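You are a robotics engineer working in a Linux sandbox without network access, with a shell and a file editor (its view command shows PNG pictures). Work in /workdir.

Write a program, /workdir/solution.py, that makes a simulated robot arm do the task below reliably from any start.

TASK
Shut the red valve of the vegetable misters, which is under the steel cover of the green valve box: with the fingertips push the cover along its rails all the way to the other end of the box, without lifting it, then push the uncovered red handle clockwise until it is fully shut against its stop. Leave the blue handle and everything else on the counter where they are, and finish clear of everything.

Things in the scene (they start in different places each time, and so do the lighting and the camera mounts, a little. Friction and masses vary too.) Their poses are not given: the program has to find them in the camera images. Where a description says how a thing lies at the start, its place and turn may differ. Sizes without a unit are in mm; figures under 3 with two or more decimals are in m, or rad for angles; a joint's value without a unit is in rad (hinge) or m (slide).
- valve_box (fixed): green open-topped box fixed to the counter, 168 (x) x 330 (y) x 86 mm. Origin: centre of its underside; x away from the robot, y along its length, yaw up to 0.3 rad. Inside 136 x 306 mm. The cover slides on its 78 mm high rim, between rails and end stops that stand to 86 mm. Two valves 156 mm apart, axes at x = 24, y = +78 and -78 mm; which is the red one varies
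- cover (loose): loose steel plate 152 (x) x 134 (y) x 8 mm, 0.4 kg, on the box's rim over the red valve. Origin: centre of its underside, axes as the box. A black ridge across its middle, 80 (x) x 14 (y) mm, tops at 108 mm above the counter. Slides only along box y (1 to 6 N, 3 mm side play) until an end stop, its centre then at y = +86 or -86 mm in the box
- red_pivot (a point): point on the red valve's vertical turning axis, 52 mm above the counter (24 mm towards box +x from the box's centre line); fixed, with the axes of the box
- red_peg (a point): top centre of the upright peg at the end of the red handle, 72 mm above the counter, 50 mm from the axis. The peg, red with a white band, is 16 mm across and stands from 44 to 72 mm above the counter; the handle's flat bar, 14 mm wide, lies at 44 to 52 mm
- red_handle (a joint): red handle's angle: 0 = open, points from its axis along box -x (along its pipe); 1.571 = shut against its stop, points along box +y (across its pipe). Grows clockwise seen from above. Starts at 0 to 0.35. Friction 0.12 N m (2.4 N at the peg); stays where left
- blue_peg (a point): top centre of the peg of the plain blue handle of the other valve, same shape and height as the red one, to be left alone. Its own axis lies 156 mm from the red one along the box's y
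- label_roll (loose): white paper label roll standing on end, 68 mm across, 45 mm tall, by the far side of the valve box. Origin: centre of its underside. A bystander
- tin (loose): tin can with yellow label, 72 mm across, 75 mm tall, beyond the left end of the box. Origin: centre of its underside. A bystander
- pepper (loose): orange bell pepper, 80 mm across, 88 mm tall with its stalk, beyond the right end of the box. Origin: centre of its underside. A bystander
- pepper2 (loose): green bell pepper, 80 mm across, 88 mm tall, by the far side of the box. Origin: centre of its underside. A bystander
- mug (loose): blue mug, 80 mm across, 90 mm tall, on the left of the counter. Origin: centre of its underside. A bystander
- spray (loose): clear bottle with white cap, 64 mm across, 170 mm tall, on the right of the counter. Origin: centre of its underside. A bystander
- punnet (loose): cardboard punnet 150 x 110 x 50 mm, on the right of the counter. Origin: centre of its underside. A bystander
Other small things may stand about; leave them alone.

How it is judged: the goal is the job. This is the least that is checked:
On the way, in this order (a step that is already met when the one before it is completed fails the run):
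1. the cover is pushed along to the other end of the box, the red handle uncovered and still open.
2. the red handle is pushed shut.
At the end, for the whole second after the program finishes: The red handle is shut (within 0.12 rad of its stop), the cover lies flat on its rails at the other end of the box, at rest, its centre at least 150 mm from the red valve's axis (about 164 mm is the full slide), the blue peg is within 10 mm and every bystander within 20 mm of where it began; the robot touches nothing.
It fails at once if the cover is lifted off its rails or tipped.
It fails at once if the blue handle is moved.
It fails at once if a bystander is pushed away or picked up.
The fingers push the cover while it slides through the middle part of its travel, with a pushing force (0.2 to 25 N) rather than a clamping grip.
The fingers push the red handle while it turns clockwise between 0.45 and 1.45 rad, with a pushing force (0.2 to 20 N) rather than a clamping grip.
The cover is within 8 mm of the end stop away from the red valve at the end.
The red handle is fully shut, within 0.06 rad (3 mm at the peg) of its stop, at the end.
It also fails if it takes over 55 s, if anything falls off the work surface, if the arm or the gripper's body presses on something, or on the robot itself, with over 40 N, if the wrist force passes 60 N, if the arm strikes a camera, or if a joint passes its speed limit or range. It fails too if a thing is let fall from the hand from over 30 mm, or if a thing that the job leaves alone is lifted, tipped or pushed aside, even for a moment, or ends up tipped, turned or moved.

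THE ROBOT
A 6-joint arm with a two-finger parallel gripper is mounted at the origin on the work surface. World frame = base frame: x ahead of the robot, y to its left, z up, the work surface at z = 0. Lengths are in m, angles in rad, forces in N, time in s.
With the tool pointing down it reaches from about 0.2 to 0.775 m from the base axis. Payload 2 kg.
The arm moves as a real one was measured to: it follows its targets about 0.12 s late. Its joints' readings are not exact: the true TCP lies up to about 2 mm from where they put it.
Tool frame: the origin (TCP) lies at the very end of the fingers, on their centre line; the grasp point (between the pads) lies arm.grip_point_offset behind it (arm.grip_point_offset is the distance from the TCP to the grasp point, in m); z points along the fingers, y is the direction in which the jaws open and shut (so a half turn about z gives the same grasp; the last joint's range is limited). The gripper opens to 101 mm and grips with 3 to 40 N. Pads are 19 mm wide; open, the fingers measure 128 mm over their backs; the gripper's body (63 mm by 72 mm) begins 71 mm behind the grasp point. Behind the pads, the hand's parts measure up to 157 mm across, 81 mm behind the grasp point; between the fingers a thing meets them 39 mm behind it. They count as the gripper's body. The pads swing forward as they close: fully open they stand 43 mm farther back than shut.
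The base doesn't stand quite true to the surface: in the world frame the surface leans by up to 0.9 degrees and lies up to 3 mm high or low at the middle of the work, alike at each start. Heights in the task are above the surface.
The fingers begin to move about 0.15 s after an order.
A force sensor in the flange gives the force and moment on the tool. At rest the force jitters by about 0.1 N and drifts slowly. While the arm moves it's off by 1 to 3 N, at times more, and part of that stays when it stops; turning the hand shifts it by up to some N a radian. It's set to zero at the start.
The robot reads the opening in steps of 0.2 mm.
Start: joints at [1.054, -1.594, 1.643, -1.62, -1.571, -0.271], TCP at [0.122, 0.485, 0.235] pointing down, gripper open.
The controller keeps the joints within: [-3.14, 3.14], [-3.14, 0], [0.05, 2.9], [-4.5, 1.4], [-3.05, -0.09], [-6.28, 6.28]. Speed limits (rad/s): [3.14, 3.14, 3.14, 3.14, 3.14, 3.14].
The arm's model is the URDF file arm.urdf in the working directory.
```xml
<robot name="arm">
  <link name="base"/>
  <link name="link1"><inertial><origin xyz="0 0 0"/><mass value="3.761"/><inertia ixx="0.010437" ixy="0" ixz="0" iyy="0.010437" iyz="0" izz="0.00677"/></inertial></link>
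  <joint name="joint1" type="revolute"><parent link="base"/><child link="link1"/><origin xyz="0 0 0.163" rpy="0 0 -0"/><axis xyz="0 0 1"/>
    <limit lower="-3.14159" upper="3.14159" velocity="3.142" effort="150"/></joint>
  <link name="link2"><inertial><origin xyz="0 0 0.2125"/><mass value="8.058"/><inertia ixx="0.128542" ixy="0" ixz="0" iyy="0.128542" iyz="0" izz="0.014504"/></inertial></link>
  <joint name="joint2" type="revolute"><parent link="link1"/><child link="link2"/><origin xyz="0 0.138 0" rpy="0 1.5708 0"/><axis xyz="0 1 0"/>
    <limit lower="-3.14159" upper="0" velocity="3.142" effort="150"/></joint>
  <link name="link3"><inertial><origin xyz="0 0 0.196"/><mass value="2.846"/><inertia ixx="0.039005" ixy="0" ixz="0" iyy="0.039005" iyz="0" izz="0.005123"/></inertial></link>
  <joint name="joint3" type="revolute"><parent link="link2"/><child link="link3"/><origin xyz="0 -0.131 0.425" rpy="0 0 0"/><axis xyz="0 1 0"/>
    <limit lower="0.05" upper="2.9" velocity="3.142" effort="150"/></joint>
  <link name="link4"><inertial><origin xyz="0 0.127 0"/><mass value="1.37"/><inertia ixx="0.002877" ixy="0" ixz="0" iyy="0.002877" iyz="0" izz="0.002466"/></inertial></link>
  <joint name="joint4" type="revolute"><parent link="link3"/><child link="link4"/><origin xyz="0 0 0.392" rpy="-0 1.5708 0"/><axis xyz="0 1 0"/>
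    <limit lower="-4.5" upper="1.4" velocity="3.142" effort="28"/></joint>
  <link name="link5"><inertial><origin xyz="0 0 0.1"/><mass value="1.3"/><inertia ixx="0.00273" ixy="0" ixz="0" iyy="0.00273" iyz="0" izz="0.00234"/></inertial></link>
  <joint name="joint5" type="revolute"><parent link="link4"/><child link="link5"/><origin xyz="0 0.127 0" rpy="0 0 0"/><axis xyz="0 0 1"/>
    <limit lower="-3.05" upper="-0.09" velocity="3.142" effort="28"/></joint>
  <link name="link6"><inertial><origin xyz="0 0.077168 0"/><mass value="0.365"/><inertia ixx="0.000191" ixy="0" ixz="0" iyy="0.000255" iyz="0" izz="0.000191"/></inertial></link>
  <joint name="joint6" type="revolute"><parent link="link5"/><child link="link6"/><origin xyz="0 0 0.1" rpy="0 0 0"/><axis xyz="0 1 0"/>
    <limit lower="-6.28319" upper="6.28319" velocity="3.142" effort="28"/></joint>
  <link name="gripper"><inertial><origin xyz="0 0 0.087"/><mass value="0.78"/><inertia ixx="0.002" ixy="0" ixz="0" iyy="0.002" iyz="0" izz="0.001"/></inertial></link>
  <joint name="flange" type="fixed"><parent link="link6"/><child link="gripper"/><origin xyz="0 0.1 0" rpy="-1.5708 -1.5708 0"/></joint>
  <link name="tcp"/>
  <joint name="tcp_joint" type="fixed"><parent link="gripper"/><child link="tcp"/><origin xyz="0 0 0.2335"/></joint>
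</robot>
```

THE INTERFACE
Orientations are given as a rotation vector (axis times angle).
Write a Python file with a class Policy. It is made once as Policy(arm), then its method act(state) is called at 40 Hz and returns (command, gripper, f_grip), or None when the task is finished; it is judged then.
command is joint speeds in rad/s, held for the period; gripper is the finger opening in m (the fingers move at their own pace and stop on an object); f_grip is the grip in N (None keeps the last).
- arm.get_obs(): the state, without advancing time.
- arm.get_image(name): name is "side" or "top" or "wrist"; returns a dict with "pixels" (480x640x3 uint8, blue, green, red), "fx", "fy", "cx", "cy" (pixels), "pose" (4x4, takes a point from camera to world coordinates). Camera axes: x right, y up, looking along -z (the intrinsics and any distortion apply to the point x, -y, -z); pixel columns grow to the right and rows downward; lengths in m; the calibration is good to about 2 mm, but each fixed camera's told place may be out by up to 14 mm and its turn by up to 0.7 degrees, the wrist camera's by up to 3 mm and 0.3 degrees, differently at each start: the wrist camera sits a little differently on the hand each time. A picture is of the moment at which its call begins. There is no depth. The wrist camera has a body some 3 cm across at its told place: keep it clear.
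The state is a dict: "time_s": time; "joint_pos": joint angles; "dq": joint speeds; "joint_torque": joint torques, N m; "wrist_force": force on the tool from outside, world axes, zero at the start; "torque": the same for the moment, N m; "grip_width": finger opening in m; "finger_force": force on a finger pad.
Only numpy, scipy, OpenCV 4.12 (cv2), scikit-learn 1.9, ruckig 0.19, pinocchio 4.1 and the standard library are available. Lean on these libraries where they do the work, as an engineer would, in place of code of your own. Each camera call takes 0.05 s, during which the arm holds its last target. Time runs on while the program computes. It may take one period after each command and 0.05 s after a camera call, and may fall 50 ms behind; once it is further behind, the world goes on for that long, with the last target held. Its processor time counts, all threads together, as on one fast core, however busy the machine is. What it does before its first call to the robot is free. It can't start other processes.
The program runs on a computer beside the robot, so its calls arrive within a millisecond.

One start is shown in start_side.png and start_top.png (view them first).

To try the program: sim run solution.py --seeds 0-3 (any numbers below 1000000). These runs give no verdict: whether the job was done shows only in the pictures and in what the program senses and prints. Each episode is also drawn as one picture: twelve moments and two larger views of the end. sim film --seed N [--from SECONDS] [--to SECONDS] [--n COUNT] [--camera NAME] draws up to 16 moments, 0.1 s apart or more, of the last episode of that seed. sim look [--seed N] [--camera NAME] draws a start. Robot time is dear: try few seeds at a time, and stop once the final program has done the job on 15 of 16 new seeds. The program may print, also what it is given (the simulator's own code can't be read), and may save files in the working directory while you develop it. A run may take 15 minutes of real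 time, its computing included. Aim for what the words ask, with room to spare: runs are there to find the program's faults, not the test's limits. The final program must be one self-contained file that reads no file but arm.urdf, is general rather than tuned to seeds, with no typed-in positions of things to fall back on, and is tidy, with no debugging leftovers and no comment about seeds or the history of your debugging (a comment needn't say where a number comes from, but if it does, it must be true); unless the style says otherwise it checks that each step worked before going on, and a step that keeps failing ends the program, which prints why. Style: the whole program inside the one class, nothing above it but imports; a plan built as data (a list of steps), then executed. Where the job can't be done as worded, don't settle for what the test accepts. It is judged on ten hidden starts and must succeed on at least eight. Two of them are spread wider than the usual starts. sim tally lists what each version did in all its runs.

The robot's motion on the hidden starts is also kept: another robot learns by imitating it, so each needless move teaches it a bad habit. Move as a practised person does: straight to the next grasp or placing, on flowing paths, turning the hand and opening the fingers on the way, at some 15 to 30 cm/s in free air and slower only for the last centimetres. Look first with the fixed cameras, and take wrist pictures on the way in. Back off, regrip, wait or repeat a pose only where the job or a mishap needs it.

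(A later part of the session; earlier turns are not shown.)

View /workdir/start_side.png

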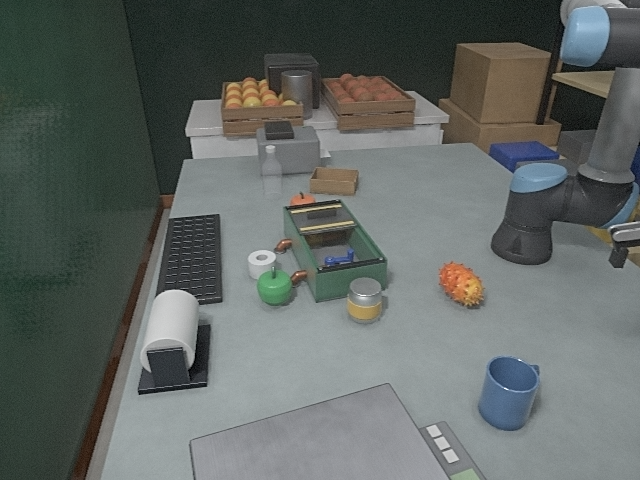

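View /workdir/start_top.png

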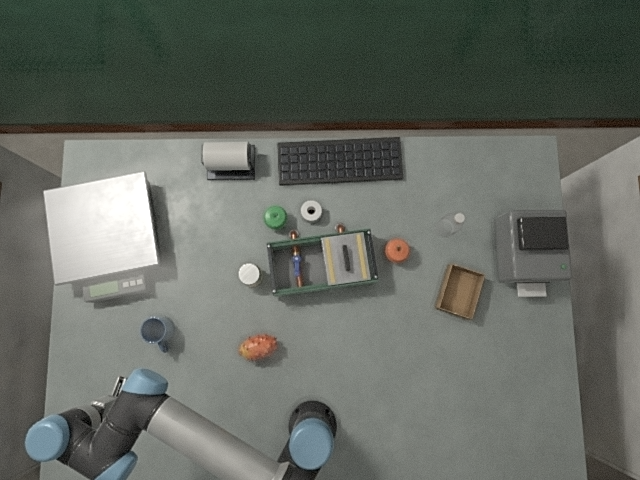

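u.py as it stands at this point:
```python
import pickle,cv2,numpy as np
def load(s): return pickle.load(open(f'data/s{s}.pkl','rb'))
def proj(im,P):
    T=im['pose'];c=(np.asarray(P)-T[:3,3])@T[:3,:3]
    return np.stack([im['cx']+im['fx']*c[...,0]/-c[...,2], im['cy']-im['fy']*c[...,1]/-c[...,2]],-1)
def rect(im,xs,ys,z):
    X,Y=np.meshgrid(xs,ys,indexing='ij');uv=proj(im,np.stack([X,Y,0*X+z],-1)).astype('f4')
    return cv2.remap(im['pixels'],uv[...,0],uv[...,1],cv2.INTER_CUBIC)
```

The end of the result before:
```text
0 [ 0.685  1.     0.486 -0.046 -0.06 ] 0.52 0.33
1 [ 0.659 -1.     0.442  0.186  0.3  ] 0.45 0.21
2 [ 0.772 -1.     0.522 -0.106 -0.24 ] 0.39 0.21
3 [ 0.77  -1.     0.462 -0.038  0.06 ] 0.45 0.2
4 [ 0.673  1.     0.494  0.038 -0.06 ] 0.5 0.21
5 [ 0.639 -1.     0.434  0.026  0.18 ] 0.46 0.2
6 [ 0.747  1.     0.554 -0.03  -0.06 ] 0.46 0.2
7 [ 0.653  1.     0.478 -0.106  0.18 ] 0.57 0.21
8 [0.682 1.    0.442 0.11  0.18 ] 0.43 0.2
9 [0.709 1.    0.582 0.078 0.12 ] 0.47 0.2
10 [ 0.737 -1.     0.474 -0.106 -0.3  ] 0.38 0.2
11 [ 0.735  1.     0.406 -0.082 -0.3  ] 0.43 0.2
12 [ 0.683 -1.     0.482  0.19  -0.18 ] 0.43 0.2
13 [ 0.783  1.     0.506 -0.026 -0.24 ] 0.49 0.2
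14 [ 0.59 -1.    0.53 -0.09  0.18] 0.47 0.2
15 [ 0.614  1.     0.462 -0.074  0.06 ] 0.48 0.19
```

```bash
cd /workdir; cat > explore.py <<'E'
import numpy as np, pickle, pinocchio as pin
class Policy:
    def __init__(s, arm):
        s.arm=arm; s.m=pin.buildModelFromUrdf('arm.urdf'); s.d=s.m.createData(); s.f=s.m.getFrameId('tcp'); s.g=s.run(); s.log=[]; s.ims=[]
    def fk(s,q):
        pin.framesForwardKinematics(s.m,s.d,q); return s.d.oMf[s.f].copy()
    def R(s,a): return pin.rpy.rpyToMatrix(0,0,a)@np.diag([1.,-1,-1])
    def step(s,p):
        q=s.q.copy()
        for _ in range(3):
            T=s.fk(q); e=np.r_[p[:3]-T.translation,pin.log3(s.R(p[3])@T.rotation.T)]
            q+=np.linalg.solve(pin.computeFrameJacobian(s.m,s.d,q,s.f,pin.LOCAL_WORLD_ALIGNED),e)
        v=(q-s.q)*40; s.q=q; s.p=p; return v
    def move(s,p,T):
        p0=s.p.copy(); n=int(T*40)
        for i in range(1,n+1):
            u=i/n; yield s.step(p0+(np.array(p)-p0)*(10*u**3-15*u**4+6*u**5))
    def snap(s,*names):
        for n in names:
            st=s.arm.get_obs(); im=s.arm.get_image(n); im['st']=st; im['name']=n; s.ims.append(im)
    def run(s):
        s.q=s.st['joint_pos'].copy(); T=s.fk(s.q); print(T); a=np.arctan2(T.rotation[1,0],T.rotation[0,0]); s.p=np.r_[T.translation,a]; print(a)
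        cam=s.arm.get_image('wrist')['pose']; L=np.linalg.inv(T.homogeneous)@cam; print(L.round(4))
        off=np.arctan2(*(cam[:2,3]-T.translation[:2])[::-1]); print(off)
        a0=a-1.33
        yield from s.move([.45,.5,.33,a0],1.6)
        for _ in range(12): yield np.zeros(6)
        s.snap('side','wrist')
        yield from s.move([.45,.5,.33,a0+1.57],1.1)
        for _ in range(8): yield np.zeros(6)
        s.snap('side')
        yield from s.move([.486,.04,.24,a0-.06],2)
        s.snap('wrist')
        yield from s.move([.486,.06,.17,a0-.06],.7)
        for _ in range(12): yield np.zeros(6)
        s.snap('wrist','side','top')
        yield from s.move([.486,-.07,.135,a0-.06],.9)
        for _ in range(12): yield np.zeros(6)
        s.snap('wrist')
        pickle.dump((s.ims,s.log),open('data/explore.pkl','wb'))
    def act(s, st):
        s.st=st; v=next(s.g,None)
        s.log.append((st,s.q.copy()))
        return None if v is None else (v,0.,20)
E
sim run explore.py --seeds 0; python - <<'E'
from u import *
ims,log=pickle.load(open('data/explore.pkl','rb'))
w=[i['pixels'] for i in ims if i['name']=='wrist']
cv2.imwrite('m.png',cv2.resize(np.vstack([np.hstack(w[:2]),np.hstack(w[2:])]),None,fx=1.5,fy=1.5,interpolation=cv2.INTER_CUBIC))
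w=[i['pixels'] for i in ims if i['name']=='side']
cv2.imwrite('m2.png',np.hstack(w))
E
```

View /workdir/m.png

View /workdir/m2.png

```text
seed 0: ran (9.15 s)
  peaks (forces smoothed over 0.04 s; joint_speed as a share of its limit): {'wrist_N': 0.98, 'joint_speed': 0.82}
  printed:
      R =
        0.243321     0.969946  4.93987e-06
        0.969946    -0.243321 -5.90262e-06
    -4.52324e-06  6.22764e-06           -1
      p = 0.121657 0.484966 0.234989
    
    1.3250076732060725
    [[ 4.000e-04  9.315e-01  3.638e-01  8.150e-02]
     [ 1.000e+00 -2.000e-04 -6.000e-04 -1.800e-02]
     [-5.000e-04  3.638e-01 -9.315e-01 -1.728e-01]
     [ 0.000e+00  0.000e+00  0.000e+00  1.000e+00]]
    1.542934027392936
seed 0 drawn, picture: /workdir/pics/film_19_0.png
1 run
```

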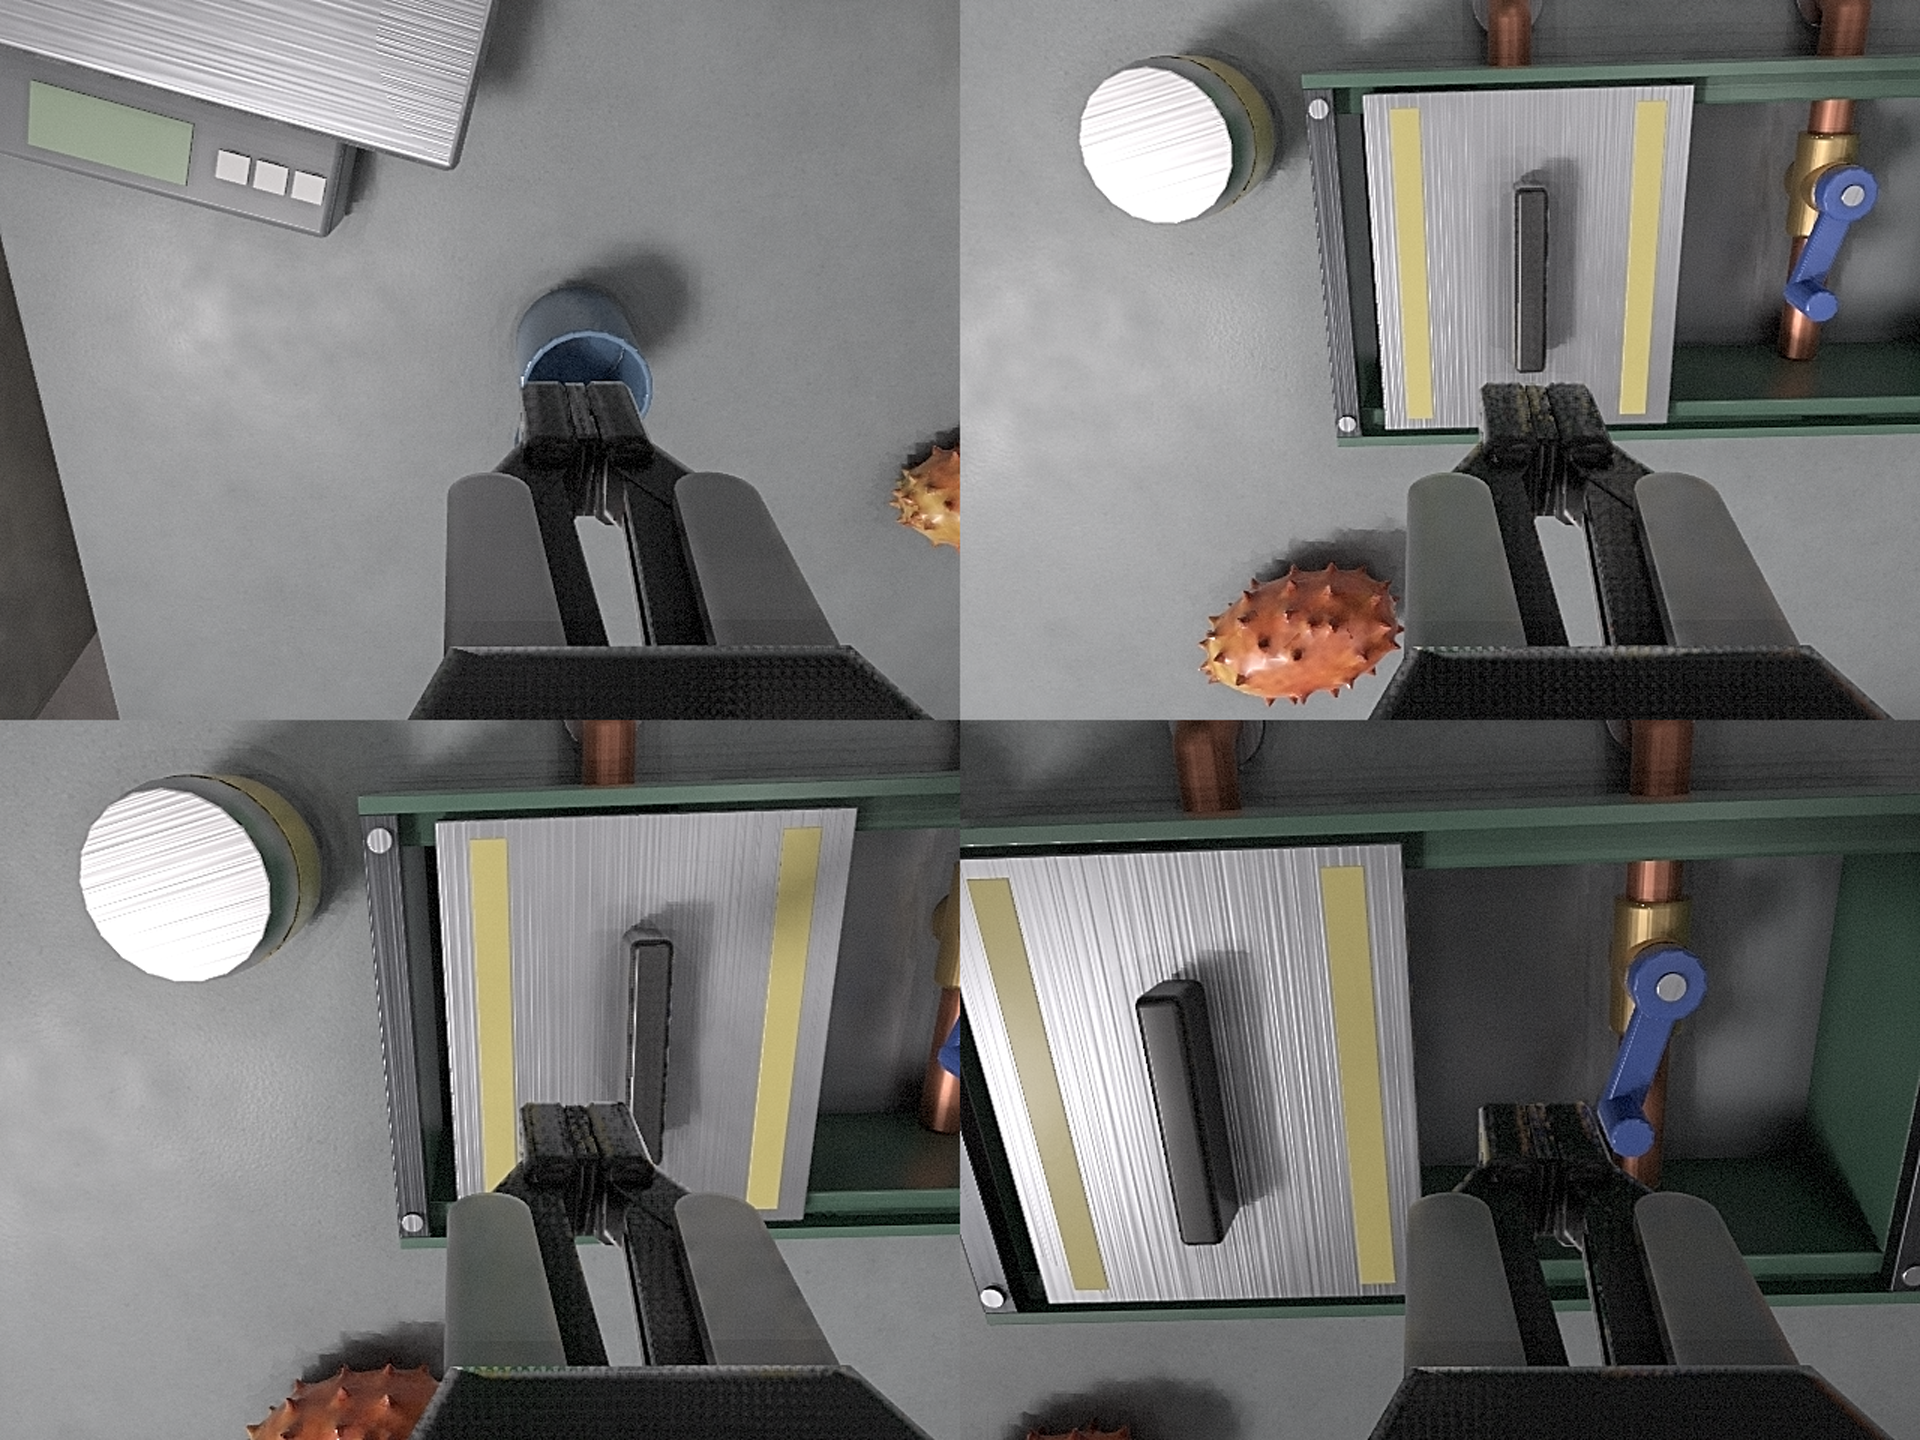

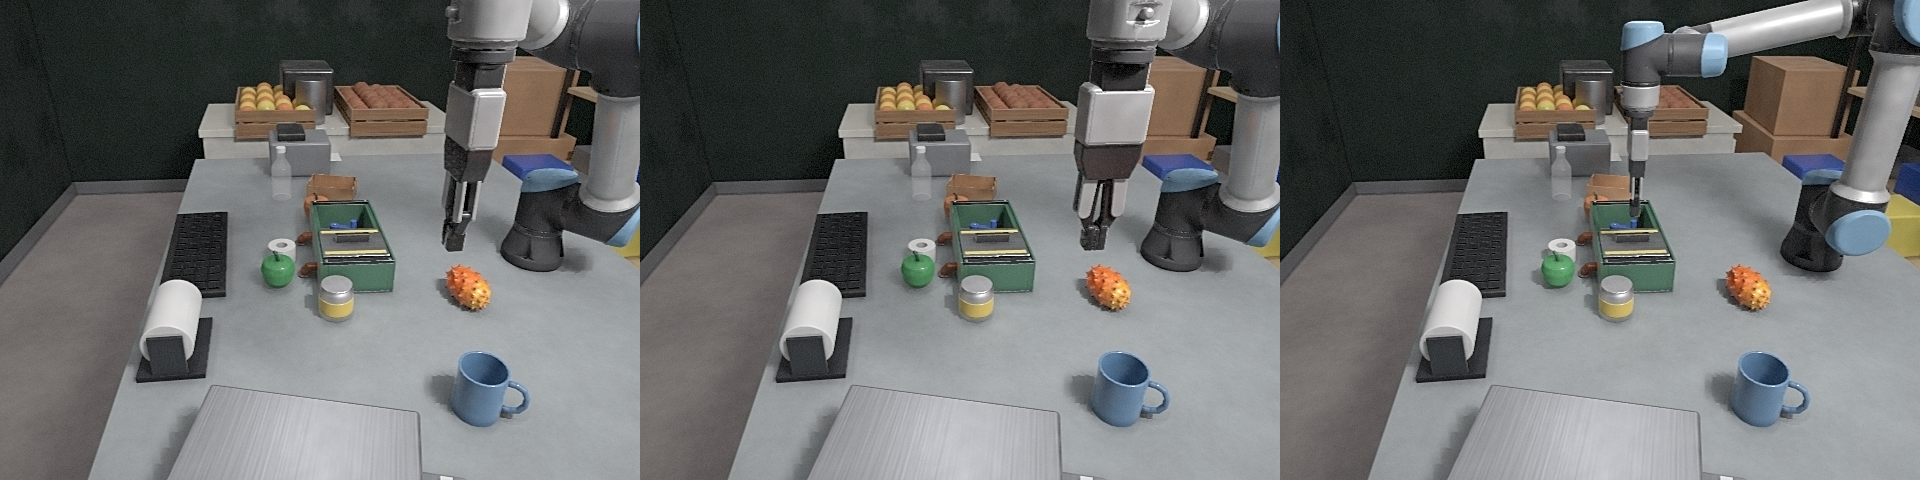

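```bash
cd /workdir; cat > a.py <<'E'
from u import *
from scipy.optimize import least_squares
np.set_printoptions(precision=4,suppress=True,linewidth=150)
ims,log=pickle.load(open('data/explore.pkl','rb'))
w=[i for i in ims if i['name']=='wrist'][1:]
def back(im,uv,z):
    d=np.c_[(uv[:,0]-im['cx'])/im['fx'],-(uv[:,1]-im['cy'])/im['fy'],-np.ones(len(uv))]@im['pose'][:3,:3].T
    o=im['pose'][:3,3]; return (o+d*((z-o[2])/d[:,2:]))[:,:2]
C=[]
for im in w:
    b,g,r=cv2.split(im['pixels'].astype('f4')); y=(np.minimum(r,g)-b)/((b+g+r)/3+20)
    cs=[c[:,0].astype(float) for c in cv2.findContours((cv2.GaussianBlur(y,(0,0),1)>.17).astype('u1'),0,1)[0] if cv2.contourArea(c)>1500]
    k=[]
    for c in cs:
        R=cv2.minAreaRect((back(im,c,.086)*1000).astype('f4')); print(np.round(R[0],1),np.round(R[1],1),round(R[2],2))
        if max(R[1])>120:k.append(c)
    C.append(np.vstack(k)); print()
def res(p):
    o=[]
    for im,c in zip(w,C):
        P=(back(im,c,p[2])-p[:2])@np.array([[np.cos(p[3]),-np.sin(p[3])],[np.sin(p[3]),np.cos(p[3])]])
        o.append(np.maximum(abs(P[:,0])-p[4],abs(abs(P[:,1])-p[5])-p[6]))
    return np.concatenate(o)*1000
r=least_squares(res,[.486,.03,.086,-.05,.07,.051,.007],loss='soft_l1',f_scale=.5);print(r.x,np.median(abs(r.fun)))
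t=np.array([s['time_s'] for s,q in log]);Q=np.array([s['joint_pos'] for s,q in log]);Qc=np.array([q for s,q in log]);F=np.array([s['wrist_force'] for s,q in log])
for i in range(0,len(t),6): print(round(t[i],3),(Qc[i]-Q[i])[[0,1,2,5]],F[i].round(2),log[i][0]['grip_width'])
for lag in np.arange(.08,.2,.01): print(round(lag,2),np.std(np.interp(t-lag,t,Qc[:,0])-Q[:,0]))
E
python a.py
```

```text
[282.2 158.9] [ 68.5 102.2] 10.19
[509.8 -93.7] [25.1 46.6] 77.05
[481.3  78.4] [ 11.3 139.1] 88.37
[477.9 -21.7] [ 12.1 139.7] 88.04

[486.4  78.1] [ 11.7 128.7] 88.29
[477.8 -21.7] [ 12.2 139.5] 88.13

[441.9  78.7] [10.8 59.4] 87.88
[ 514.7 -110.8] [21.5 41.5] 88.21
[531.9  76.7] [11.  37.2] 88.69
[477.7 -22. ] [ 12.  140.1] 88.36

[ 0.4793  0.0282  0.0857 -0.0308  0.0697  0.0501  0.0056] 0.18813400436308148
0.0 [-0.  0. -0.  0.] [0. 0. 0.] 0.1008
0.2 [-0.0058  0.0023 -0.0047  0.0076] [-0.88  0.25 -0.31] 0.1008
0.35 [-0.0243  0.0103 -0.0205  0.0325] [-0.76  1.56  0.48] 0.0902
0.5 [-0.0465  0.0239 -0.0447  0.0674] [-0.49 -0.12  0.19] 0.0718
0.65 [-0.0625  0.0418 -0.0738  0.1031] [ 0.12  1.34 -0.14] 0.0472
0.8 [-0.0671  0.0606 -0.1032  0.1312] [ 1.33 -0.81 -1.44] 0.026000000000000002
0.95 [-0.0608  0.0745 -0.126   0.1435] [ 3.11 -3.99 -1.5 ] 0.0068000000000000005
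1.1 [-0.0479  0.0782 -0.1339  0.1346] [ 5.75 -3.97 -0.6 ] -0.0
1.25 [-0.0324  0.068  -0.119   0.1052] [ 6.03 -5.28  0.12] -0.0
1.4 [-0.0175  0.0445 -0.0796  0.0631] [ 7.03 -4.68 -0.64] -0.0
1.55 [-0.0057  0.0165 -0.0303  0.0228] [ 6.82 -6.66  0.06] -0.0
1.7 [-0.0005  0.0019 -0.0039  0.0031] [ 6.52 -7.42 -0.38] -0.0
1.85 [-0.      0.0001 -0.0003  0.0003] [ 6.71 -6.93 -0.57] -0.0
2.1 [-0.     -0.     -0.     -0.0045] [ 6.54 -7.39 -0.51] -0.0
2.25 [-0.     -0.     -0.     -0.0806] [ 6.2  -7.11 -0.1 ] -0.0
2.4 [-0.     -0.     -0.     -0.2153] [ 6.13 -6.25 -0.9 ] -0.0
2.55 [-0.     -0.     -0.     -0.3216] [ 5.34 -4.4  -0.36] -0.0
2.7 [-0.     -0.     -0.     -0.3429] [ 3.58 -0.85 -1.42] -0.0
2.85 [-0.     -0.     -0.     -0.2686] [ 1.48 -1.47  0.5 ] -0.0
3.0 [-0.     -0.     -0.     -0.1353] [-1.64 -1.46  0.15] -0.0
3.15 [-0.    -0.     0.    -0.027] [-1.87  0.03 -0.82] -0.0
3.3 [-0.     -0.      0.     -0.0026] [-2.25  0.18 -0.22] -0.0
3.5 [-0.0013 -0.0023  0.004   0.0021] [-2.32  0.49 -0.09] -0.0
3.65 [-0.0099 -0.0174  0.0295  0.0167] [-2.57  0.8  -0.46] -0.0
3.8 [-0.0254 -0.0408  0.0683  0.0411] [-1.34  0.73  0.62] -0.0
3.95 [-0.0451 -0.0619  0.1014  0.0672] [-1.04  1.98 -0.55] -0.0
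4.1 [-0.0667 -0.0743  0.1183  0.0877] [ 0.59 -0.07  0.15] -0.0
4.25 [-0.0875 -0.0761  0.118   0.0981] [ 1.61 -1.14  1.23] -0.0
4.4 [-0.1036 -0.0678  0.1044  0.0977] [1.25 0.22 0.24] -0.0
4.55 [-0.1101 -0.0521  0.0827  0.089 ] [ 6.19 -0.12 -1.72] -0.0
4.7 [-0.1039 -0.0333  0.0586  0.0757] [ 4.75 -5.92  0.43] -0.0
4.85 [-0.0855 -0.0168  0.0368  0.0597] [ 6.51 -7.04 -1.05] -0.0
5.0 [-0.0596 -0.0062  0.0202  0.0418] [ 7.65 -7.89 -0.1 ] -0.0
5.15 [-0.0325 -0.0015  0.0092  0.0234] [ 4.21 -8.45 -1.64] -0.0
5.3 [-0.0108 -0.0002  0.0028  0.0081] [ 7.35 -8.2  -0.82] -0.0
5.5 [-0.      0.0001  0.0019  0.0009] [ 6.24 -8.01 -0.34] -0.0
5.65 [0.0066 0.0022 0.0265 0.0066] [ 5.98 -7.96  1.27] -0.0
5.8 [0.0135 0.0074 0.051  0.0133] [ 7.07 -8.32  1.03] -0.0
5.95 [0.0121 0.0095 0.0432 0.0121] [ 8.06 -7.97  0.75] -0.0
6.1 [0.0042 0.0038 0.0144 0.0043] [ 6.9  -6.95 -0.23] -0.0
6.25 [0.0004 0.0002 0.0014 0.0005] [ 6.33 -8.11 -0.04] -0.0
6.4 [ 0.     -0.      0.0001  0.    ] [ 6.6  -8.09  0.  ] -0.0
6.7 [-0.0056 -0.0004  0.0023 -0.0056] [ 6.89 -7.74  0.26] -0.0
6.85 [-0.0352 -0.0014  0.0133 -0.0348] [ 7.51 -6.92  1.02] -0.0
7.0 [-0.065   0.0021  0.0202 -0.0643] [ 6.53 -6.6   0.65] -0.0
7.15 [-0.0695  0.009   0.0157 -0.0692] [ 7.32 -6.64  1.73] -0.0
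7.3 [-0.0461  0.0098  0.0069 -0.0463] [ 6.49 -8.55 -0.67] -0.0
7.45 [-0.0137  0.0035  0.0016 -0.0143] [ 6.43 -7.84 -0.3 ] -0.0
7.6 [-0.0011  0.0002  0.0001 -0.0016] [ 6.72 -7.66 -0.24] -0.0
7.75 [-0.     -0.      0.     -0.0002] [ 6.67 -7.29 -0.32] -0.0
0.08 0.01374364767384921
0.09 0.011192895952174061
0.1 0.008664311059766117
0.11 0.0061307057260244855
0.12 0.0036742042911426832
0.13 0.0015961049648856738
0.14 0.002175358032129245
0.15 0.004507791359462282
0.16 0.006982547625290078
0.17 0.009518447561818588
0.18 0.012061498707838013
0.19 0.014608133323838472
```

```bash
cd /workdir; cat > coarse2.py <<'E'
from u import *
import time
from scipy.optimize import minimize
from scipy.ndimage import map_coordinates
def feats(p):
    b,g,r=cv2.split(p.astype('f4')); s=(b+g+r)/3+20
    return np.clip([(g-np.maximum(r,b))/s/.2,(np.minimum(r,g)-b)/s/.3,(b-np.maximum(r,g))/s/.25],0,1)
def coarse(im):
    c=.004; xs=np.arange(.15,.9,c); ys=np.arange(-.55,.55,c)
    F=feats(rect(im,xs,ys,.086)); best=[]
    X,Y=np.meshgrid(np.arange(-36,37)*c,np.arange(-50,51)*c,indexing='ij')
    for side in (1,-1):
      for yaw in np.arange(-.6,.61,.06):
        x=np.cos(yaw)*X+np.sin(yaw)*Y; y=(-np.sin(yaw)*X+np.cos(yaw)*Y)*side
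        T=np.array([(abs(abs(x)-.077)<.008)&(abs(y)<.165)&((abs(x)>.076)|(abs(y-.078)>.067)),(abs(x)<.07)&(abs(abs(y-.078)-.05)<.006),(abs(x)<.03)&(abs(y+.078)<.01)]).astype('f4')
        R=sum(cv2.matchTemplate(f,cv2.GaussianBlur(t,(0,0),1),cv2.TM_CCOEFF_NORMED) for f,t in zip(F,T))/3
        _,v,_,(j,i)=cv2.minMaxLoc(R); best.append((v,side,xs[i+36],ys[j+50],yaw))
    best.sort(reverse=True)
    return best[0],[b for b in best if b[1]!=best[0][1]][0][0]
def fit(im,F,pts,p0):
    def cost(p):
        c,s=np.cos(p[2]),np.sin(p[2]); P=np.c_[pts@[[c,s],[-s,c]]+p[:2],np.full(len(pts),.086)]
        return -map_coordinates(F,proj(im,P).T[::-1],order=1).mean()
    r=minimize(cost,p0,method='Nelder-Mead',options=dict(initial_simplex=p0+np.vstack([np.zeros(3),np.diag([.004,.004,.03])])));return r.x,-r.fun
if __name__=='__main__':
  for s in range(16):
    im=load(s)['top'];t=time.process_time();b,o=coarse(im)
    side=b[1];p=np.array(b[2:])
    Y=cv2.GaussianBlur(feats(im['pixels'])[1],(0,0),1.2)
    pts=np.array([(x,y+.078*side) for x in np.linspace(-.07,.07,29) for y in(-.05,.05)])
    pc,_=fit(im,Y,pts,p)
    g=im['pixels'].astype('f4').mean(2);D=cv2.GaussianBlur(g,(0,0),1.)-cv2.GaussianBlur(g,(0,0),2.5)
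    pb,v=fit(im,D,np.array([(x,y) for x in(-.071,.071) for y in(-.159,.159)]),pc)
    print(s,np.round(b,3),round(o,2),round(time.process_time()-t,2),(pc-pb).round(4),round(v,1))
E
python coarse2.py
```

```text
0 [ 0.691  1.     0.486 -0.042 -0.06 ] 0.5 0.15 [ 0.     -0.0056 -0.0065] 36.2
1 [ 0.733 -1.     0.442  0.186  0.24 ] 0.39 0.14 [ 0.002  -0.0023  0.0049] 21.8
2 [ 0.753 -1.     0.522 -0.106 -0.24 ] 0.41 0.15 [-0.0004 -0.0021 -0.0016] 25.4
3 [ 0.814 -1.     0.462 -0.038  0.06 ] 0.51 0.15 [-0.0006  0.0022 -0.0112] 22.5
4 [ 0.667  1.     0.494  0.038 -0.06 ] 0.51 0.16 [ 0.0017 -0.005   0.0038] 15.1
5 [ 0.736 -1.     0.438  0.026  0.24 ] 0.5 0.16 [-0.0006  0.0007 -0.0013] 22.3
6 [ 0.821  1.     0.554 -0.03  -0.06 ] 0.56 0.15 [ 0.002   0.0044 -0.0008] 17.3
7 [ 0.704  1.     0.478 -0.106  0.18 ] 0.5 0.16 [-0.0025 -0.0009 -0.0047] 23.6
8 [0.76  1.    0.442 0.114 0.18 ] 0.53 0.16 [-0.0014  0.0043 -0.0009] 29.9
9 [0.776 1.    0.582 0.078 0.12 ] 0.55 0.16 [ 0.0009  0.0013 -0.0017] 28.9
10 [ 0.786 -1.     0.474 -0.102 -0.3  ] 0.39 0.16 [ 0.0014 -0.001  -0.0034] 17.1
11 [ 0.75   1.     0.406 -0.078 -0.3  ] 0.54 0.16 [-0.0002 -0.0027 -0.0018] 33.7
12 [ 0.726 -1.     0.482  0.194 -0.18 ] 0.39 0.16 [-0.0008  0.0013  0.0059] 29.0
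13 [ 0.848  1.     0.506 -0.026 -0.24 ] 0.54 0.16 [ 0.0018 -0.0003 -0.002 ] 26.6
14 [ 0.662 -1.     0.534 -0.09   0.18 ] 0.54 0.15 [ 0.0008 -0.0019 -0.0006] 25.4
15 [ 0.613  1.     0.466 -0.07   0.06 ] 0.52 0.15 [ 0.0005 -0.0048  0.0022] 33.8
```

```bash
cd /workdir; cat > solution.py <<'E'
from collections import Counter, deque

import cv2
import numpy as np
import pinocchio as pin
from ruckig import InputParameter, Ruckig, Trajectory
from scipy.ndimage import map_coordinates
from scipy.optimize import least_squares, minimize


class Policy:
    """Slides the valve box's cover open and shuts the red valve, pushing with shut fingertips.

    Places in the horizontal plane are complex numbers x + iy. A hand pose is (x, y, z, yaw) with
    the fingers pointing down; at the box's yaw the jaws lie along the box, so the flat back of a
    finger meets the cover's ridge. The motion is a sum of overlapping strokes, which rounds its
    corners. Units are m, rad, s and N.
    """

    class StepFailed(Exception):
        """A step's check did not pass."""

    DT = 0.025
    TRIES = 3

    # The box and its cover; heights are above the counter.
    BOX_HALF = (0.084, 0.165)
    SCREW = (0.071, 0.159)
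    COVER_HALF = (0.076, 0.067)
    COVER_TOP = 0.086
    COVER_END = 0.086
    STRIPE_Y = 0.050
    STRIPE_HALF = (0.070, 0.006)
    RIDGE_HALF = 0.007

    # The valves.
    VALVE = (0.024, 0.078)
    HUB_RADIUS = 0.013
    BAR_HALF = 0.007
    BAR_Z = (0.044, 0.052)
    PEG_ARM = 0.050
    PEG_RADIUS = 0.008
    PEG_TOP = 0.072
    SHUT = np.pi / 2

    # The fingertips: half their thickness when shut, and the heights they work at.
    TIP_HALF = 0.0135
    GRIP_FORCE = 30.0
    CARRY_Z = 0.210
    CLEAR_Z = 0.135
    RIDGE_Z = 0.095
    CROSS_Z = 0.110
    PEG_Z = 0.059
    GAP = 0.009

    # Speeds.
    AIR_SPEED = 0.28
    NEAR_SPEED = 0.16
    TOUCH_SPEED = 0.04
    COVER_SPEED = 0.12
    PEG_SPEED = 0.06
    CREEP_SPEED = 0.012
    ACCEL = 0.7
    JERK = 6.0
    JOINT_SPEED = 2.6

    # Feeling for a stop.
    CREEP = 0.005
    STOP_TOLERANCE = 0.008
    STOP_FORCE = 3.0
    JAM_FORCE = 13.0
    BUMP_FORCE = 9.0

    def __init__(self, arm):
        self.arm = arm
        self.model = pin.buildModelFromUrdf("arm.urdf")
        self.data = self.model.createData()
        self.tcp = self.model.getFrameId("tcp")
        self.strokes = []
        self.bias_sums = np.array([0.0, 1.0], complex)
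        # Each step: its name, its action, and the step to go back to if it fails.
        plan = [
            ("find box", self.find_box, "find box"),
            ("reach ridge", self.reach_ridge, "reach ridge"),
            ("push cover", self.push_cover, "reach ridge"),
            ("reach peg", self.reach_peg, "reach peg"),
            ("push handle", self.push_handle, "reach peg"),
            ("withdraw", self.withdraw, "reach peg"),
        ]
        self.script = self.execute(plan)

    def act(self, state):
        self.state = state
        speeds = next(self.script, None)
        return None if speeds is None else (speeds, 0.0, self.GRIP_FORCE)

    def execute(self, plan):
        """Runs the steps in order, going back after a failure and giving up on a repeated one."""
        self.joints = np.array(self.state["joint_pos"])
        self.pose = self.measured_pose()
        self.start_yaw = self.pose[3]
        names = [name for name, _, _ in plan]
        failures = Counter()
        index = 0
        while index < len(plan):
            name, action, fallback = plan[index]
            try:
                yield from action()
                index += 1
            except self.StepFailed as reason:
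                print(f"'{name}' failed: {reason}")
                failures[name] += 1
                yield from self.rise_clear()
                if failures[name] == self.TRIES:
                    print(f"Giving up: '{name}' failed {self.TRIES} times.")
                    return
                index = names.index(fallback)
        print("The cover is at the other end and the red valve is shut.")

    # ---------------------------------------------------------------- steps

    def find_box(self):
        """Finds the box, the red valve's end of it and the cover in the top camera's picture."""
        view = self.arm.get_image("top")
        colours = self.colours(view["pixels"])
        self.side, rough = self.match_box(view, colours)

        along = np.linspace(-1, 1, 29) * self.STRIPE_HALF[0]
        stripes = np.r_[along + 1j * self.STRIPE_Y, along - 1j * self.STRIPE_Y]
        stripes += 1j * self.side * self.VALVE[1]
        yellow = cv2.GaussianBlur(colours["yellow"], (0, 0), 1.2)
        by_stripes = self.align(view, yellow, stripes, rough)

        screws = np.array([complex(i * self.SCREW[0], j * self.SCREW[1])
                           for i in (-1, 1) for j in (-1, 1)])
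        grey = cv2.cvtColor(view["pixels"], cv2.COLOR_BGR2GRAY).astype(np.float32)
        spots = cv2.GaussianBlur(grey, (0, 0), 1.0) - cv2.GaussianBlur(grey, (0, 0), 2.5)
        by_screws = self.align(view, spots, screws, by_stripes)

        self.yaw = by_screws[2]
        self.counter_z = 0.0
        self.box = complex(*by_screws[:2])
        self.cover = complex(*by_stripes[:2]) + 1j * self.side * self.VALVE[1] * self.box_x
        self.box_refined = False
        yield self.tick()

    def reach_ridge(self):
        """Flies to the cover and comes down behind its ridge, looking on the way in."""
        def behind_ridge():
            return self.cover - self.slide * (self.RIDGE_HALF + self.TIP_HALF + self.GAP)

        self.move(self.AIR_SPEED, behind_ridge(), self.CARRY_Z, self.yaw)
        yield from self.travel(until=0.5)
        self.move(self.NEAR_SPEED, height=self.CLEAR_Z)
        yield from self.travel(until=0.35)
        self.see_cover()
        self.move(self.NEAR_SPEED, behind_ridge(), yaw=self.yaw)
        yield from self.travel(until=0.3)
        self.move(self.NEAR_SPEED, height=self.RIDGE_Z)
        yield from self.travel(until=0.15)

    def push_cover(self):
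        """Pushes the ridge along the box until the cover meets the far end stop."""
        reach = self.RIDGE_HALF + self.TIP_HALF
        start = complex(*self.goal()[:2])
        end = self.box + self.slide * (self.COVER_END - reach)

        def progress(place):
            return ((place - start) / self.slide).real

        def path(s):
            return start + self.slide * s, self.yaw

        def feel(pose):
            return progress(complex(*pose[:2])), self.slide

        try:
            yield from self.push(path, feel, progress(end), self.COVER_SPEED)
        finally:
            self.cover = complex(*self.measured_pose()[:2]) + self.slide * reach

    def reach_peg(self):
        """Crosses to the uncovered red handle and comes down behind its peg, looking on the way."""
        def behind_peg():
            return self.peg_push_pose(self.angle - self.GAP / self.PEG_ARM)

        if not self.handle_seen:
            self.pivot = self.box + complex(self.VALVE[0], self.side * self.VALVE[1]) * self.box_x
            self.angle = 0.175
        place, yaw = behind_peg()
        self.move(self.AIR_SPEED, place, self.CROSS_Z, yaw)
        yield from self.travel(until=0.25)
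        self.see_handle()
        place, yaw = behind_peg()
        self.move(self.NEAR_SPEED, place, yaw=yaw)
        yield from self.travel(until=0.3)
        self.move(self.NEAR_SPEED, height=self.PEG_Z)
        yield from self.travel(until=0.15)

    def push_handle(self):
        """Pushes the peg round its arc, the hand turning with it, until it meets its stop."""
        first = self.yaw - self.goal()[3]

        def path(s):
            return self.peg_push_pose(first + s / self.PEG_ARM)

        def feel(pose):
            return (self.yaw - pose[3] - first) * self.PEG_ARM, 1j * np.exp(1j * pose[3])

        yield from self.push(path, feel, (self.SHUT - first) * self.PEG_ARM, self.PEG_SPEED)

    def withdraw(self):
        """Rises out of the box and checks in the wrist picture that the handle is shut."""
        yield from self.travel(until=0.15)
        self.move(self.NEAR_SPEED, height=self.CLEAR_Z + 0.015)
        yield from self.travel()
        self.see_handle()
        if self.angle < self.SHUT - 0.06:
            raise self.StepFailed(f"the handle stands at {self.angle:.2f} rad, short of its stop")

    def rise_clear(self):
        """After a failure: lifts the fingertips straight up if they are down at the box."""
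        if self.goal()[2] < self.CLEAR_Z - 0.01:
            self.move(self.NEAR_SPEED, height=self.CLEAR_Z)
        yield self.tick()
        while self.strokes:
            yield self.tick()

    # ---------------------------------------------------------------- geometry

    @property
    def box_x(self):
        """The direction of the box's x axis."""
        return np.exp(1j * self.yaw)

    @property
    def slide(self):
        """The direction in which the cover is to go."""
        return -1j * self.side * self.box_x

    def peg_push_pose(self, angle):
        """The place and yaw at which a finger's back lies square on the peg at a handle angle."""
        yaw = self.yaw - angle
        offset = complex(self.PEG_ARM, self.PEG_RADIUS + self.TIP_HALF)
        return self.pivot - offset * np.exp(1j * yaw), yaw

    # ---------------------------------------------------------------- motion

    def measured_pose(self):
        pin.framesForwardKinematics(self.model, self.data, np.array(self.state["joint_pos"]))
        frame = self.data.oMf[self.tcp]
        return np.r_[frame.translation, np.arctan2(frame.rotation[1, 0], frame.rotation[0, 0])]

    def goal(self):
        """The pose at which the strokes under way will end."""
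        return self.pose + sum(sum(stroke) for stroke in self.strokes)

    def tick(self):
        """Advances every stroke by one period and returns the joint speeds that follow them."""
        self.pose = self.pose + sum(stroke.popleft() for stroke in self.strokes)
        self.strokes = [stroke for stroke in self.strokes if stroke]
        rotation = pin.rpy.rpyToMatrix(np.pi, 0.0, self.pose[3])
        joints = self.joints.copy()
        for _ in range(3):
            pin.framesForwardKinematics(self.model, self.data, joints)
            frame = self.data.oMf[self.tcp]
            error = np.r_[self.pose[:3] - frame.translation, pin.log3(rotation @ frame.rotation.T)]
            jacobian = pin.computeFrameJacobian(self.model, self.data, joints, self.tcp,
                                                pin.LOCAL_WORLD_ALIGNED)
            joints += np.linalg.solve(jacobian, error)
        speeds = (joints - self.joints) / self.DT
        speeds /= max(1.0, np.abs(speeds).max() / self.JOINT_SPEED)
        self.joints = self.joints + speeds * self.DT
        return speeds

    def timing(self, legs):
        """The distance gone at each period, for legs of (end distance, top speed, end speed)."""
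        request, trajectory = InputParameter(1), Trajectory(1)
        request.max_acceleration, request.max_jerk = [self.ACCEL], [self.JERK]
        distances, distance, speed, time = [], 0.0, 0.0, 0.0
        for end, top_speed, end_speed in legs:
            request.current_position, request.current_velocity = [distance], [speed]
            request.target_position, request.target_velocity = [end], [end_speed]
            request.max_velocity = [top_speed]
            Ruckig(1).calculate(request, trajectory)
            while time < trajectory.duration:
                distances.append(trajectory.at_time(time)[0][0])
                time += self.DT
            distance, speed, time = end, end_speed, time - trajectory.duration
        return np.array(distances + [distance])

    def move(self, speed, place=None, height=None, yaw=None):
        """Starts a straight stroke on top of those under way; what is not given stays as it is."""
        change = np.zeros(4)
        goal = self.goal()
        if place is not None:
            change[:2] = place.real - goal[0], place.imag - goal[1]
        if height is not None:
            change[2] = self.counter_z + height - goal[2]
        if yaw is not None:
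            change[3] = yaw - goal[3]
        length = max(np.linalg.norm(change[:3]), 0.1 * abs(change[3]), 1e-4)
        shares = np.diff(self.timing([(length, speed, 0.0)])) / length
        self.strokes.append(deque(np.outer(shares, change)))

    def travel(self, until=0.0):
        """Follows the strokes through free air until they have only `until` seconds left."""
        while any(len(stroke) * self.DT > until for stroke in self.strokes):
            if self.state["wrist_force"][2] > self.BUMP_FORCE:
                self.strokes = []
                self.pose = self.measured_pose()
                raise self.StepFailed("the fingertips came down on something")
            self.learn_bias()
            yield self.tick()

    def push(self, path, feel, length, speed):
        """Pushes along a path to a stop expected after `length`, then starts to ease off it.

        path(s) gives the place and yaw after a distance s; feel(pose) gives the distance gone and
        the direction of the push at a measured pose.
        """
        slow_from, limit = length - self.CREEP, length + self.STOP_TOLERANCE
        legs = [(limit, self.CREEP_SPEED, 0.0)]
        if slow_from > self.GAP + 0.01:
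            legs = [(self.GAP + 0.002, self.TOUCH_SPEED, self.TOUCH_SPEED),
                    (slow_from, speed, self.CREEP_SPEED)] + legs
        places, yaws = zip(*map(path, self.timing(legs)))
        poses = np.c_[np.real(places), np.imag(places), np.zeros(len(yaws)), yaws]
        self.strokes.append(deque(np.diff(poses, axis=0)))

        forces = deque(maxlen=20)
        stopped = False
        while self.strokes and not stopped:
            yield self.tick()
            pose = self.measured_pose()
            gone, direction = feel(pose)
            forces.append(-(self.side_force(pose[3]) / direction).real)
            force = np.mean(list(forces)[-2:])
            near_stop = gone > length - self.STOP_TOLERANCE
            stopped = force > self.JAM_FORCE or (
                near_stop and force > np.median(forces) + self.STOP_FORCE)

        self.strokes = []
        self.move(self.NEAR_SPEED, complex(*pose[:2]) - 0.006 * direction)
        if not stopped:
            raise self.StepFailed("no stop was felt at the end of the travel")
        if not near_stop:
            raise self.StepFailed(f"blocked {1000 * (length - gone):.0f} mm before the stop")

    def learn_bias(self):
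        """In free air: fits the force sensor's sideways bias, which turns with the hand."""
        turn = np.exp(1j * (self.measured_pose()[3] - self.start_yaw)) - 1
        reading = complex(*self.state["wrist_force"][:2])
        self.bias_sums += reading * turn.conjugate(), abs(turn) ** 2

    def side_force(self, yaw):
        """The horizontal force on the hand, less the sensor's bias."""
        turn = np.exp(1j * (yaw - self.start_yaw)) - 1
        bias = self.bias_sums[0] / self.bias_sums[1]
        return complex(*self.state["wrist_force"][:2]) - bias * turn

    # ---------------------------------------------------------------- vision

    @staticmethod
    def colours(pixels):
        """How green, yellow, blue and red each pixel is, from 0 to 1, whatever its brightness."""
        b, g, r = cv2.split(cv2.GaussianBlur(pixels, (3, 3), 0).astype(np.float32))
        light = (b + g + r) / 3 + 20
        excess = {"green": (g - np.maximum(r, b)) / 0.2, "yellow": (np.minimum(r, g) - b) / 0.3,
                  "blue": (b - np.maximum(r, g)) / 0.25, "red": (r + b - 2.6 * g) / 0.3}
        return {name: np.clip(value / light, 0, 1) for name, value in excess.items()}

    @staticmethod
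    def sample(view, image, places, z):
        """The image's values at the world points with these places and height."""
        points = np.stack([places.real, places.imag, np.full(places.shape, z)], axis=-1)
        x, y, depth = np.moveaxis((points - view["pose"][:3, 3]) @ view["pose"][:3, :3], -1, 0)
        rows, columns = view["cy"] + view["fy"] * y / depth, view["cx"] - view["fx"] * x / depth
        return map_coordinates(image, [rows, columns], order=1)

    def match_box(self, view, colours):
        """Searches the arm's reach for green rails, yellow stripes and a blue handle together.

        Returns the sign of the covered end's y in the box, and the box's rough (x, y, yaw).
        """
        cell, half = 0.004, (36, 50)
        grid = np.arange(0.1, 0.9, cell)[:, None] + 1j * np.arange(-0.6, 0.6, cell)
        maps = {name: self.sample(view, colours[name], grid, self.COVER_TOP)
                for name in ("green", "yellow", "blue")}
        patch = cell * (np.arange(-half[0], half[0] + 1)[:, None]
                        + 1j * np.arange(-half[1], half[1] + 1))
        matches = []
        for side in (1, -1):
            for yaw in np.linspace(-0.6, 0.6, 21):
                local = patch * np.exp(-1j * yaw)
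                x, y = np.abs(local.real), side * local.imag
                from_cover = np.abs(y - self.VALVE[1])
                covered = (x < self.COVER_HALF[0]) & (from_cover < self.COVER_HALF[1])
                shapes = {
                    "green": (x > self.BOX_HALF[0] - 0.016) & (x < self.BOX_HALF[0])
                    & (np.abs(y) < self.BOX_HALF[1]) & ~covered,
                    "yellow": (x < self.STRIPE_HALF[0])
                    & (np.abs(from_cover - self.STRIPE_Y) < self.STRIPE_HALF[1]),
                    "blue": (x < 0.032) & (np.abs(y + self.VALVE[1]) < self.HUB_RADIUS),
                }
                scores = np.mean([
                    cv2.matchTemplate(maps[name], cv2.blur(shape.astype(np.float32), (3, 3)),
                                      cv2.TM_CCOEFF_NORMED) for name, shape in shapes.items()], 0)
                _, score, _, (column, row) = cv2.minMaxLoc(scores)
                centre = grid[row + half[0], column + half[1]]
                matches.append((score, side, centre.real, centre.imag, yaw))
        score, side, *rough = max(matches)
        if score < 0.4:
            raise self.StepFailed("the valve box is not to be seen in the top picture")
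        return side, np.array(rough)

    def align(self, view, image, marks, start):
        """Refines an (x, y, yaw) so that marks on the box's top lie on the image's high values."""
        def cost(pose):
            places = complex(*pose[:2]) + marks * np.exp(1j * pose[2])
            return -self.sample(view, image, places, self.COVER_TOP).mean()

        simplex = start + np.vstack([np.zeros(3), np.diag([0.004, 0.004, 0.03])])
        return minimize(cost, start, method="Nelder-Mead", options={"initial_simplex": simplex}).x

    def outline(self, colour, near, height, radius):
        """Takes a wrist picture and traces the patches of a colour that lie near a place.

        Returns a function that gives the outline's places when it is taken to lie at a world z.
        """
        view = self.arm.get_image("wrist")
        mask = (self.colours(view["pixels"])[colour] > 0.5).astype(np.uint8)
        contours, _ = cv2.findContours(mask, cv2.RETR_EXTERNAL, cv2.CHAIN_APPROX_NONE)
        pixels = np.vstack([np.empty((0, 2))]
                           + [c[:, 0] for c in contours if cv2.contourArea(c) > 150])
        pixels = pixels[((pixels > 1) & (pixels < np.array(mask.shape[::-1]) - 2)).all(axis=1)]
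        rays = np.c_[(pixels[:, 0] - view["cx"]) / view["fx"],
                     (view["cy"] - pixels[:, 1]) / view["fy"],
                     -np.ones(len(pixels))] @ view["pose"][:3, :3].T
        slopes = (rays[:, 0] + 1j * rays[:, 1]) / rays[:, 2]
        eye, eye_z = complex(*view["pose"][:2, 3]), view["pose"][2, 3]
        slopes = slopes[np.abs(eye + slopes * (self.counter_z + height - eye_z) - near) < radius]
        if len(slopes) < 150:
            raise self.StepFailed(f"nothing {colour} is where it should be in the wrist picture")
        slopes = slopes[::max(1, len(slopes) // 250)]
        return lambda z: eye + slopes * (z - eye_z)

    def fit(self, misfit, starts, name):
        """Fits a shape to an outline, from the best of the starts, and checks that it agrees."""
        start = min(starts, key=lambda guess: np.minimum(np.abs(misfit(guess)), 0.004).sum())
        result = least_squares(lambda guess: 1000 * misfit(guess), start, loss="cauchy",
                               f_scale=0.7, x_scale="jac", ftol=1e-4, max_nfev=30)
        if np.mean(np.abs(result.fun) < 1.5) < 0.5:
            raise self.StepFailed(f"the wrist picture does not match the {name}'s shape")
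        return result.x

    def see_cover(self):
        """Measures the cover's place, height and yaw by its two yellow stripes."""
        outline = self.outline("yellow", self.cover, self.COVER_TOP, 0.125)

        def misfit(guess):
            local = (outline(guess[2]) - complex(*guess[:2])) * np.exp(-1j * guess[3])
            return np.maximum(np.abs(local.real) - self.STRIPE_HALF[0],
                              np.abs(np.abs(local.imag) - self.STRIPE_Y) - self.STRIPE_HALF[1])

        shifts = np.linspace(-0.036, 0.036, 19)
        starts = [(self.cover.real + dx, self.cover.imag + dy,
                   self.counter_z + self.COVER_TOP, self.yaw) for dx in shifts for dy in shifts]
        x, y, z, yaw = self.fit(misfit, starts, "cover")
        if not self.box_refined:
            self.box = complex(x, y) + (self.box - self.cover) * np.exp(1j * (yaw - self.yaw))
            self.yaw, self.counter_z, self.box_refined = yaw, z - self.COVER_TOP, True
        self.cover = complex(x, y)

    def see_handle(self):
        """Measures the red handle's axis and angle by the outline of its hub, bar and peg."""
        outline = self.outline("red", self.pivot, self.BAR_Z[1], 0.08)
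        heights = np.r_[self.BAR_Z, np.linspace(self.BAR_Z[1], self.PEG_TOP, 6)[1:]]
        places = outline(self.counter_z + heights[:, None])

        def misfit(guess):
            local = (complex(*guess[:2]) - places) * np.exp(-1j * (self.yaw - guess[2]))
            flat = local[:2]
            hub = np.abs(flat) - self.HUB_RADIUS
            bar = np.abs(flat - np.clip(flat.real, 0, self.PEG_ARM)) - self.BAR_HALF
            peg = np.abs(local - self.PEG_ARM) - self.PEG_RADIUS
            return np.vstack([hub, bar, peg]).min(axis=0)

        starts = [(self.pivot.real, self.pivot.imag, a) for a in np.linspace(-0.1, 1.7, 19)]
        x, y, self.angle = self.fit(misfit, starts, "red handle")
        self.pivot, self.handle_seen = complex(x, y), True
E
sed -i 's/^        self.strokes = \[\]\n        self.bias/X/; s/^        self.bias_sums = np.array(\[0.0, 1.0\], complex)/&\n        self.handle_seen = False/' solution.py
cat > dbg_tail.py <<'E'

import pickle, time
_P = Policy
class _Arm:
    def __init__(s, arm, o): s.a=arm; s.o=o
    def get_image(s, n):
        im=s.a.get_image(n); s.o.ims.append(dict(im,name=n,t=s.o.state['time_s'])); s.t=time.process_time(); return im
class Policy(_P):
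    def __init__(s, arm):
        s.ims=[]; s.log=[]; s.ev=[]; super().__init__(_Arm(arm,s))
    def fit(s, misfit, starts, name):
        x=super().fit(misfit,starts,name); r=np.abs(misfit(x))
        print(f"{s.state['time_s']:.2f} {name} {np.round(x,4)} d={np.round(1000*(x[:2]-np.mean(starts,0)[:2]),1)} yaw0 {s.yaw:.3f} inl {np.mean(r<.0015):.2f} med {1000*np.median(r):.2f} cpu {time.process_time()-s.arm.t:.3f}")
        s.ims[-1]['fit']=(x,s.yaw,s.counter_z); return x
    def push(s,path,feel,length,speed):
        t0=len(s.log)
        try: yield from super().push(path,feel,length,speed)
        finally:
            print(f"{s.state['time_s']:.2f} push stop err {1000*(feel(s.measured_pose())[0]-length):.1f} mm"); s.ev.append((t0,len(s.log)))
    def act(s, st):
        r=super().act(st); p=s.measured_pose()
        s.log.append((st['time_s'],p,s.pose.copy(),s.side_force(p[3])/(1j*np.exp(1j*p[3])),st['wrist_force'],st['grip_width']))
        if r is None:
            tag=int(abs(s.ims[0]['pose'][0,3])*1e6); print('tag',tag,'side',s.side)
            pickle.dump((s.ims,s.log,s.ev),open(f'data/run_{tag}.pkl','wb'))
        return r
E
cat > go.sh <<'E'
cat solution.py dbg_tail.py > dbg.py
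sim run dbg.py --seeds $1 | tee p.log
python - <<'P'
import re,os
for s,tag in re.findall(r'seed (\d+): .*?tag (\d+)',open('p.log').read(),re.S): os.rename(f'data/run_{tag}.pkl',f'data/r{s}.pkl')
P
E
python - <<'E'
from u import *
from solution import Policy
import time
class A:
    def get_image(s,n): return s.d[n]
for s in range(16):
    a=A();a.d=load(s);p=Policy(a);p.tick=lambda:0
    t=time.process_time();next(p.find_box());print(s,p.side,np.round(p.box,4),round(p.yaw,3),np.round((p.cover-p.box)/p.box_x,4),round(time.process_time()-t,2))
    if s==0:
        ims,_=pickle.load(open('data/explore.pkl','rb'))
        for im in [i for i in ims if i['name']=='wrist'][1:]:
            a.d['wrist']=im;t=time.process_time();p.see_cover();print(p.cover,p.yaw,p.counter_z,time.process_time()-t)
E
```

```text
0 1 (0.4852-0.0418j) -0.034 (0.0003+0.0724j) 0.14
(0.4794570821608752+0.02831745251214664j) -0.03143700862956697 -0.00018407712768651885 0.03314697499999997
(0.47919457493500545+0.02826405933838708j) -0.03143700862956697 -0.00018407712768651885 0.022395339000000014
(0.4789597170462437+0.028098218451184563j) -0.03143700862956697 -0.00018407712768651885 0.015502212999999987
1 -1 (0.4436+0.1876j) 0.265 (0.0014-0.0807j) 0.13
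2 -1 (0.5257-0.1061j) -0.246 (-0.0001-0.08j) 0.13
3 -1 (0.4659-0.0427j) 0.054 (-0.0004-0.0757j) 0.13
4 1 (0.4968+0.0396j) -0.085 (0.0019+0.0732j) 0.13
5 -1 (0.4374+0.0259j) 0.21 (-0.0005-0.0772j) 0.14
6 1 (0.555-0.0333j) -0.066 (0.0018+0.0825j) 0.12
7 1 (0.4823-0.1062j) 0.2 (-0.0021+0.0773j) 0.13
8 1 (0.4424+0.1074j) 0.171 (-0.0006+0.0825j) 0.13
9 1 (0.5838+0.0776j) 0.13 (0.001+0.0793j) 0.13
10 -1 (0.4725-0.1049j) -0.292 (0.0016-0.0785j) 0.12
11 1 (0.4049-0.0799j) -0.279 (0.0007+0.0753j) 0.13
12 -1 (0.4847+0.1896j) -0.199 (-0.0011-0.0769j) 0.13
13 1 (0.5044-0.0279j) -0.203 (0.0018+0.0781j) 0.13
14 -1 (0.5354-0.0903j) 0.183 (-0.0002-0.08j) 0.13
15 1 (0.4668-0.0706j) 0.073 (0.0003+0.0733j) 0.12
```

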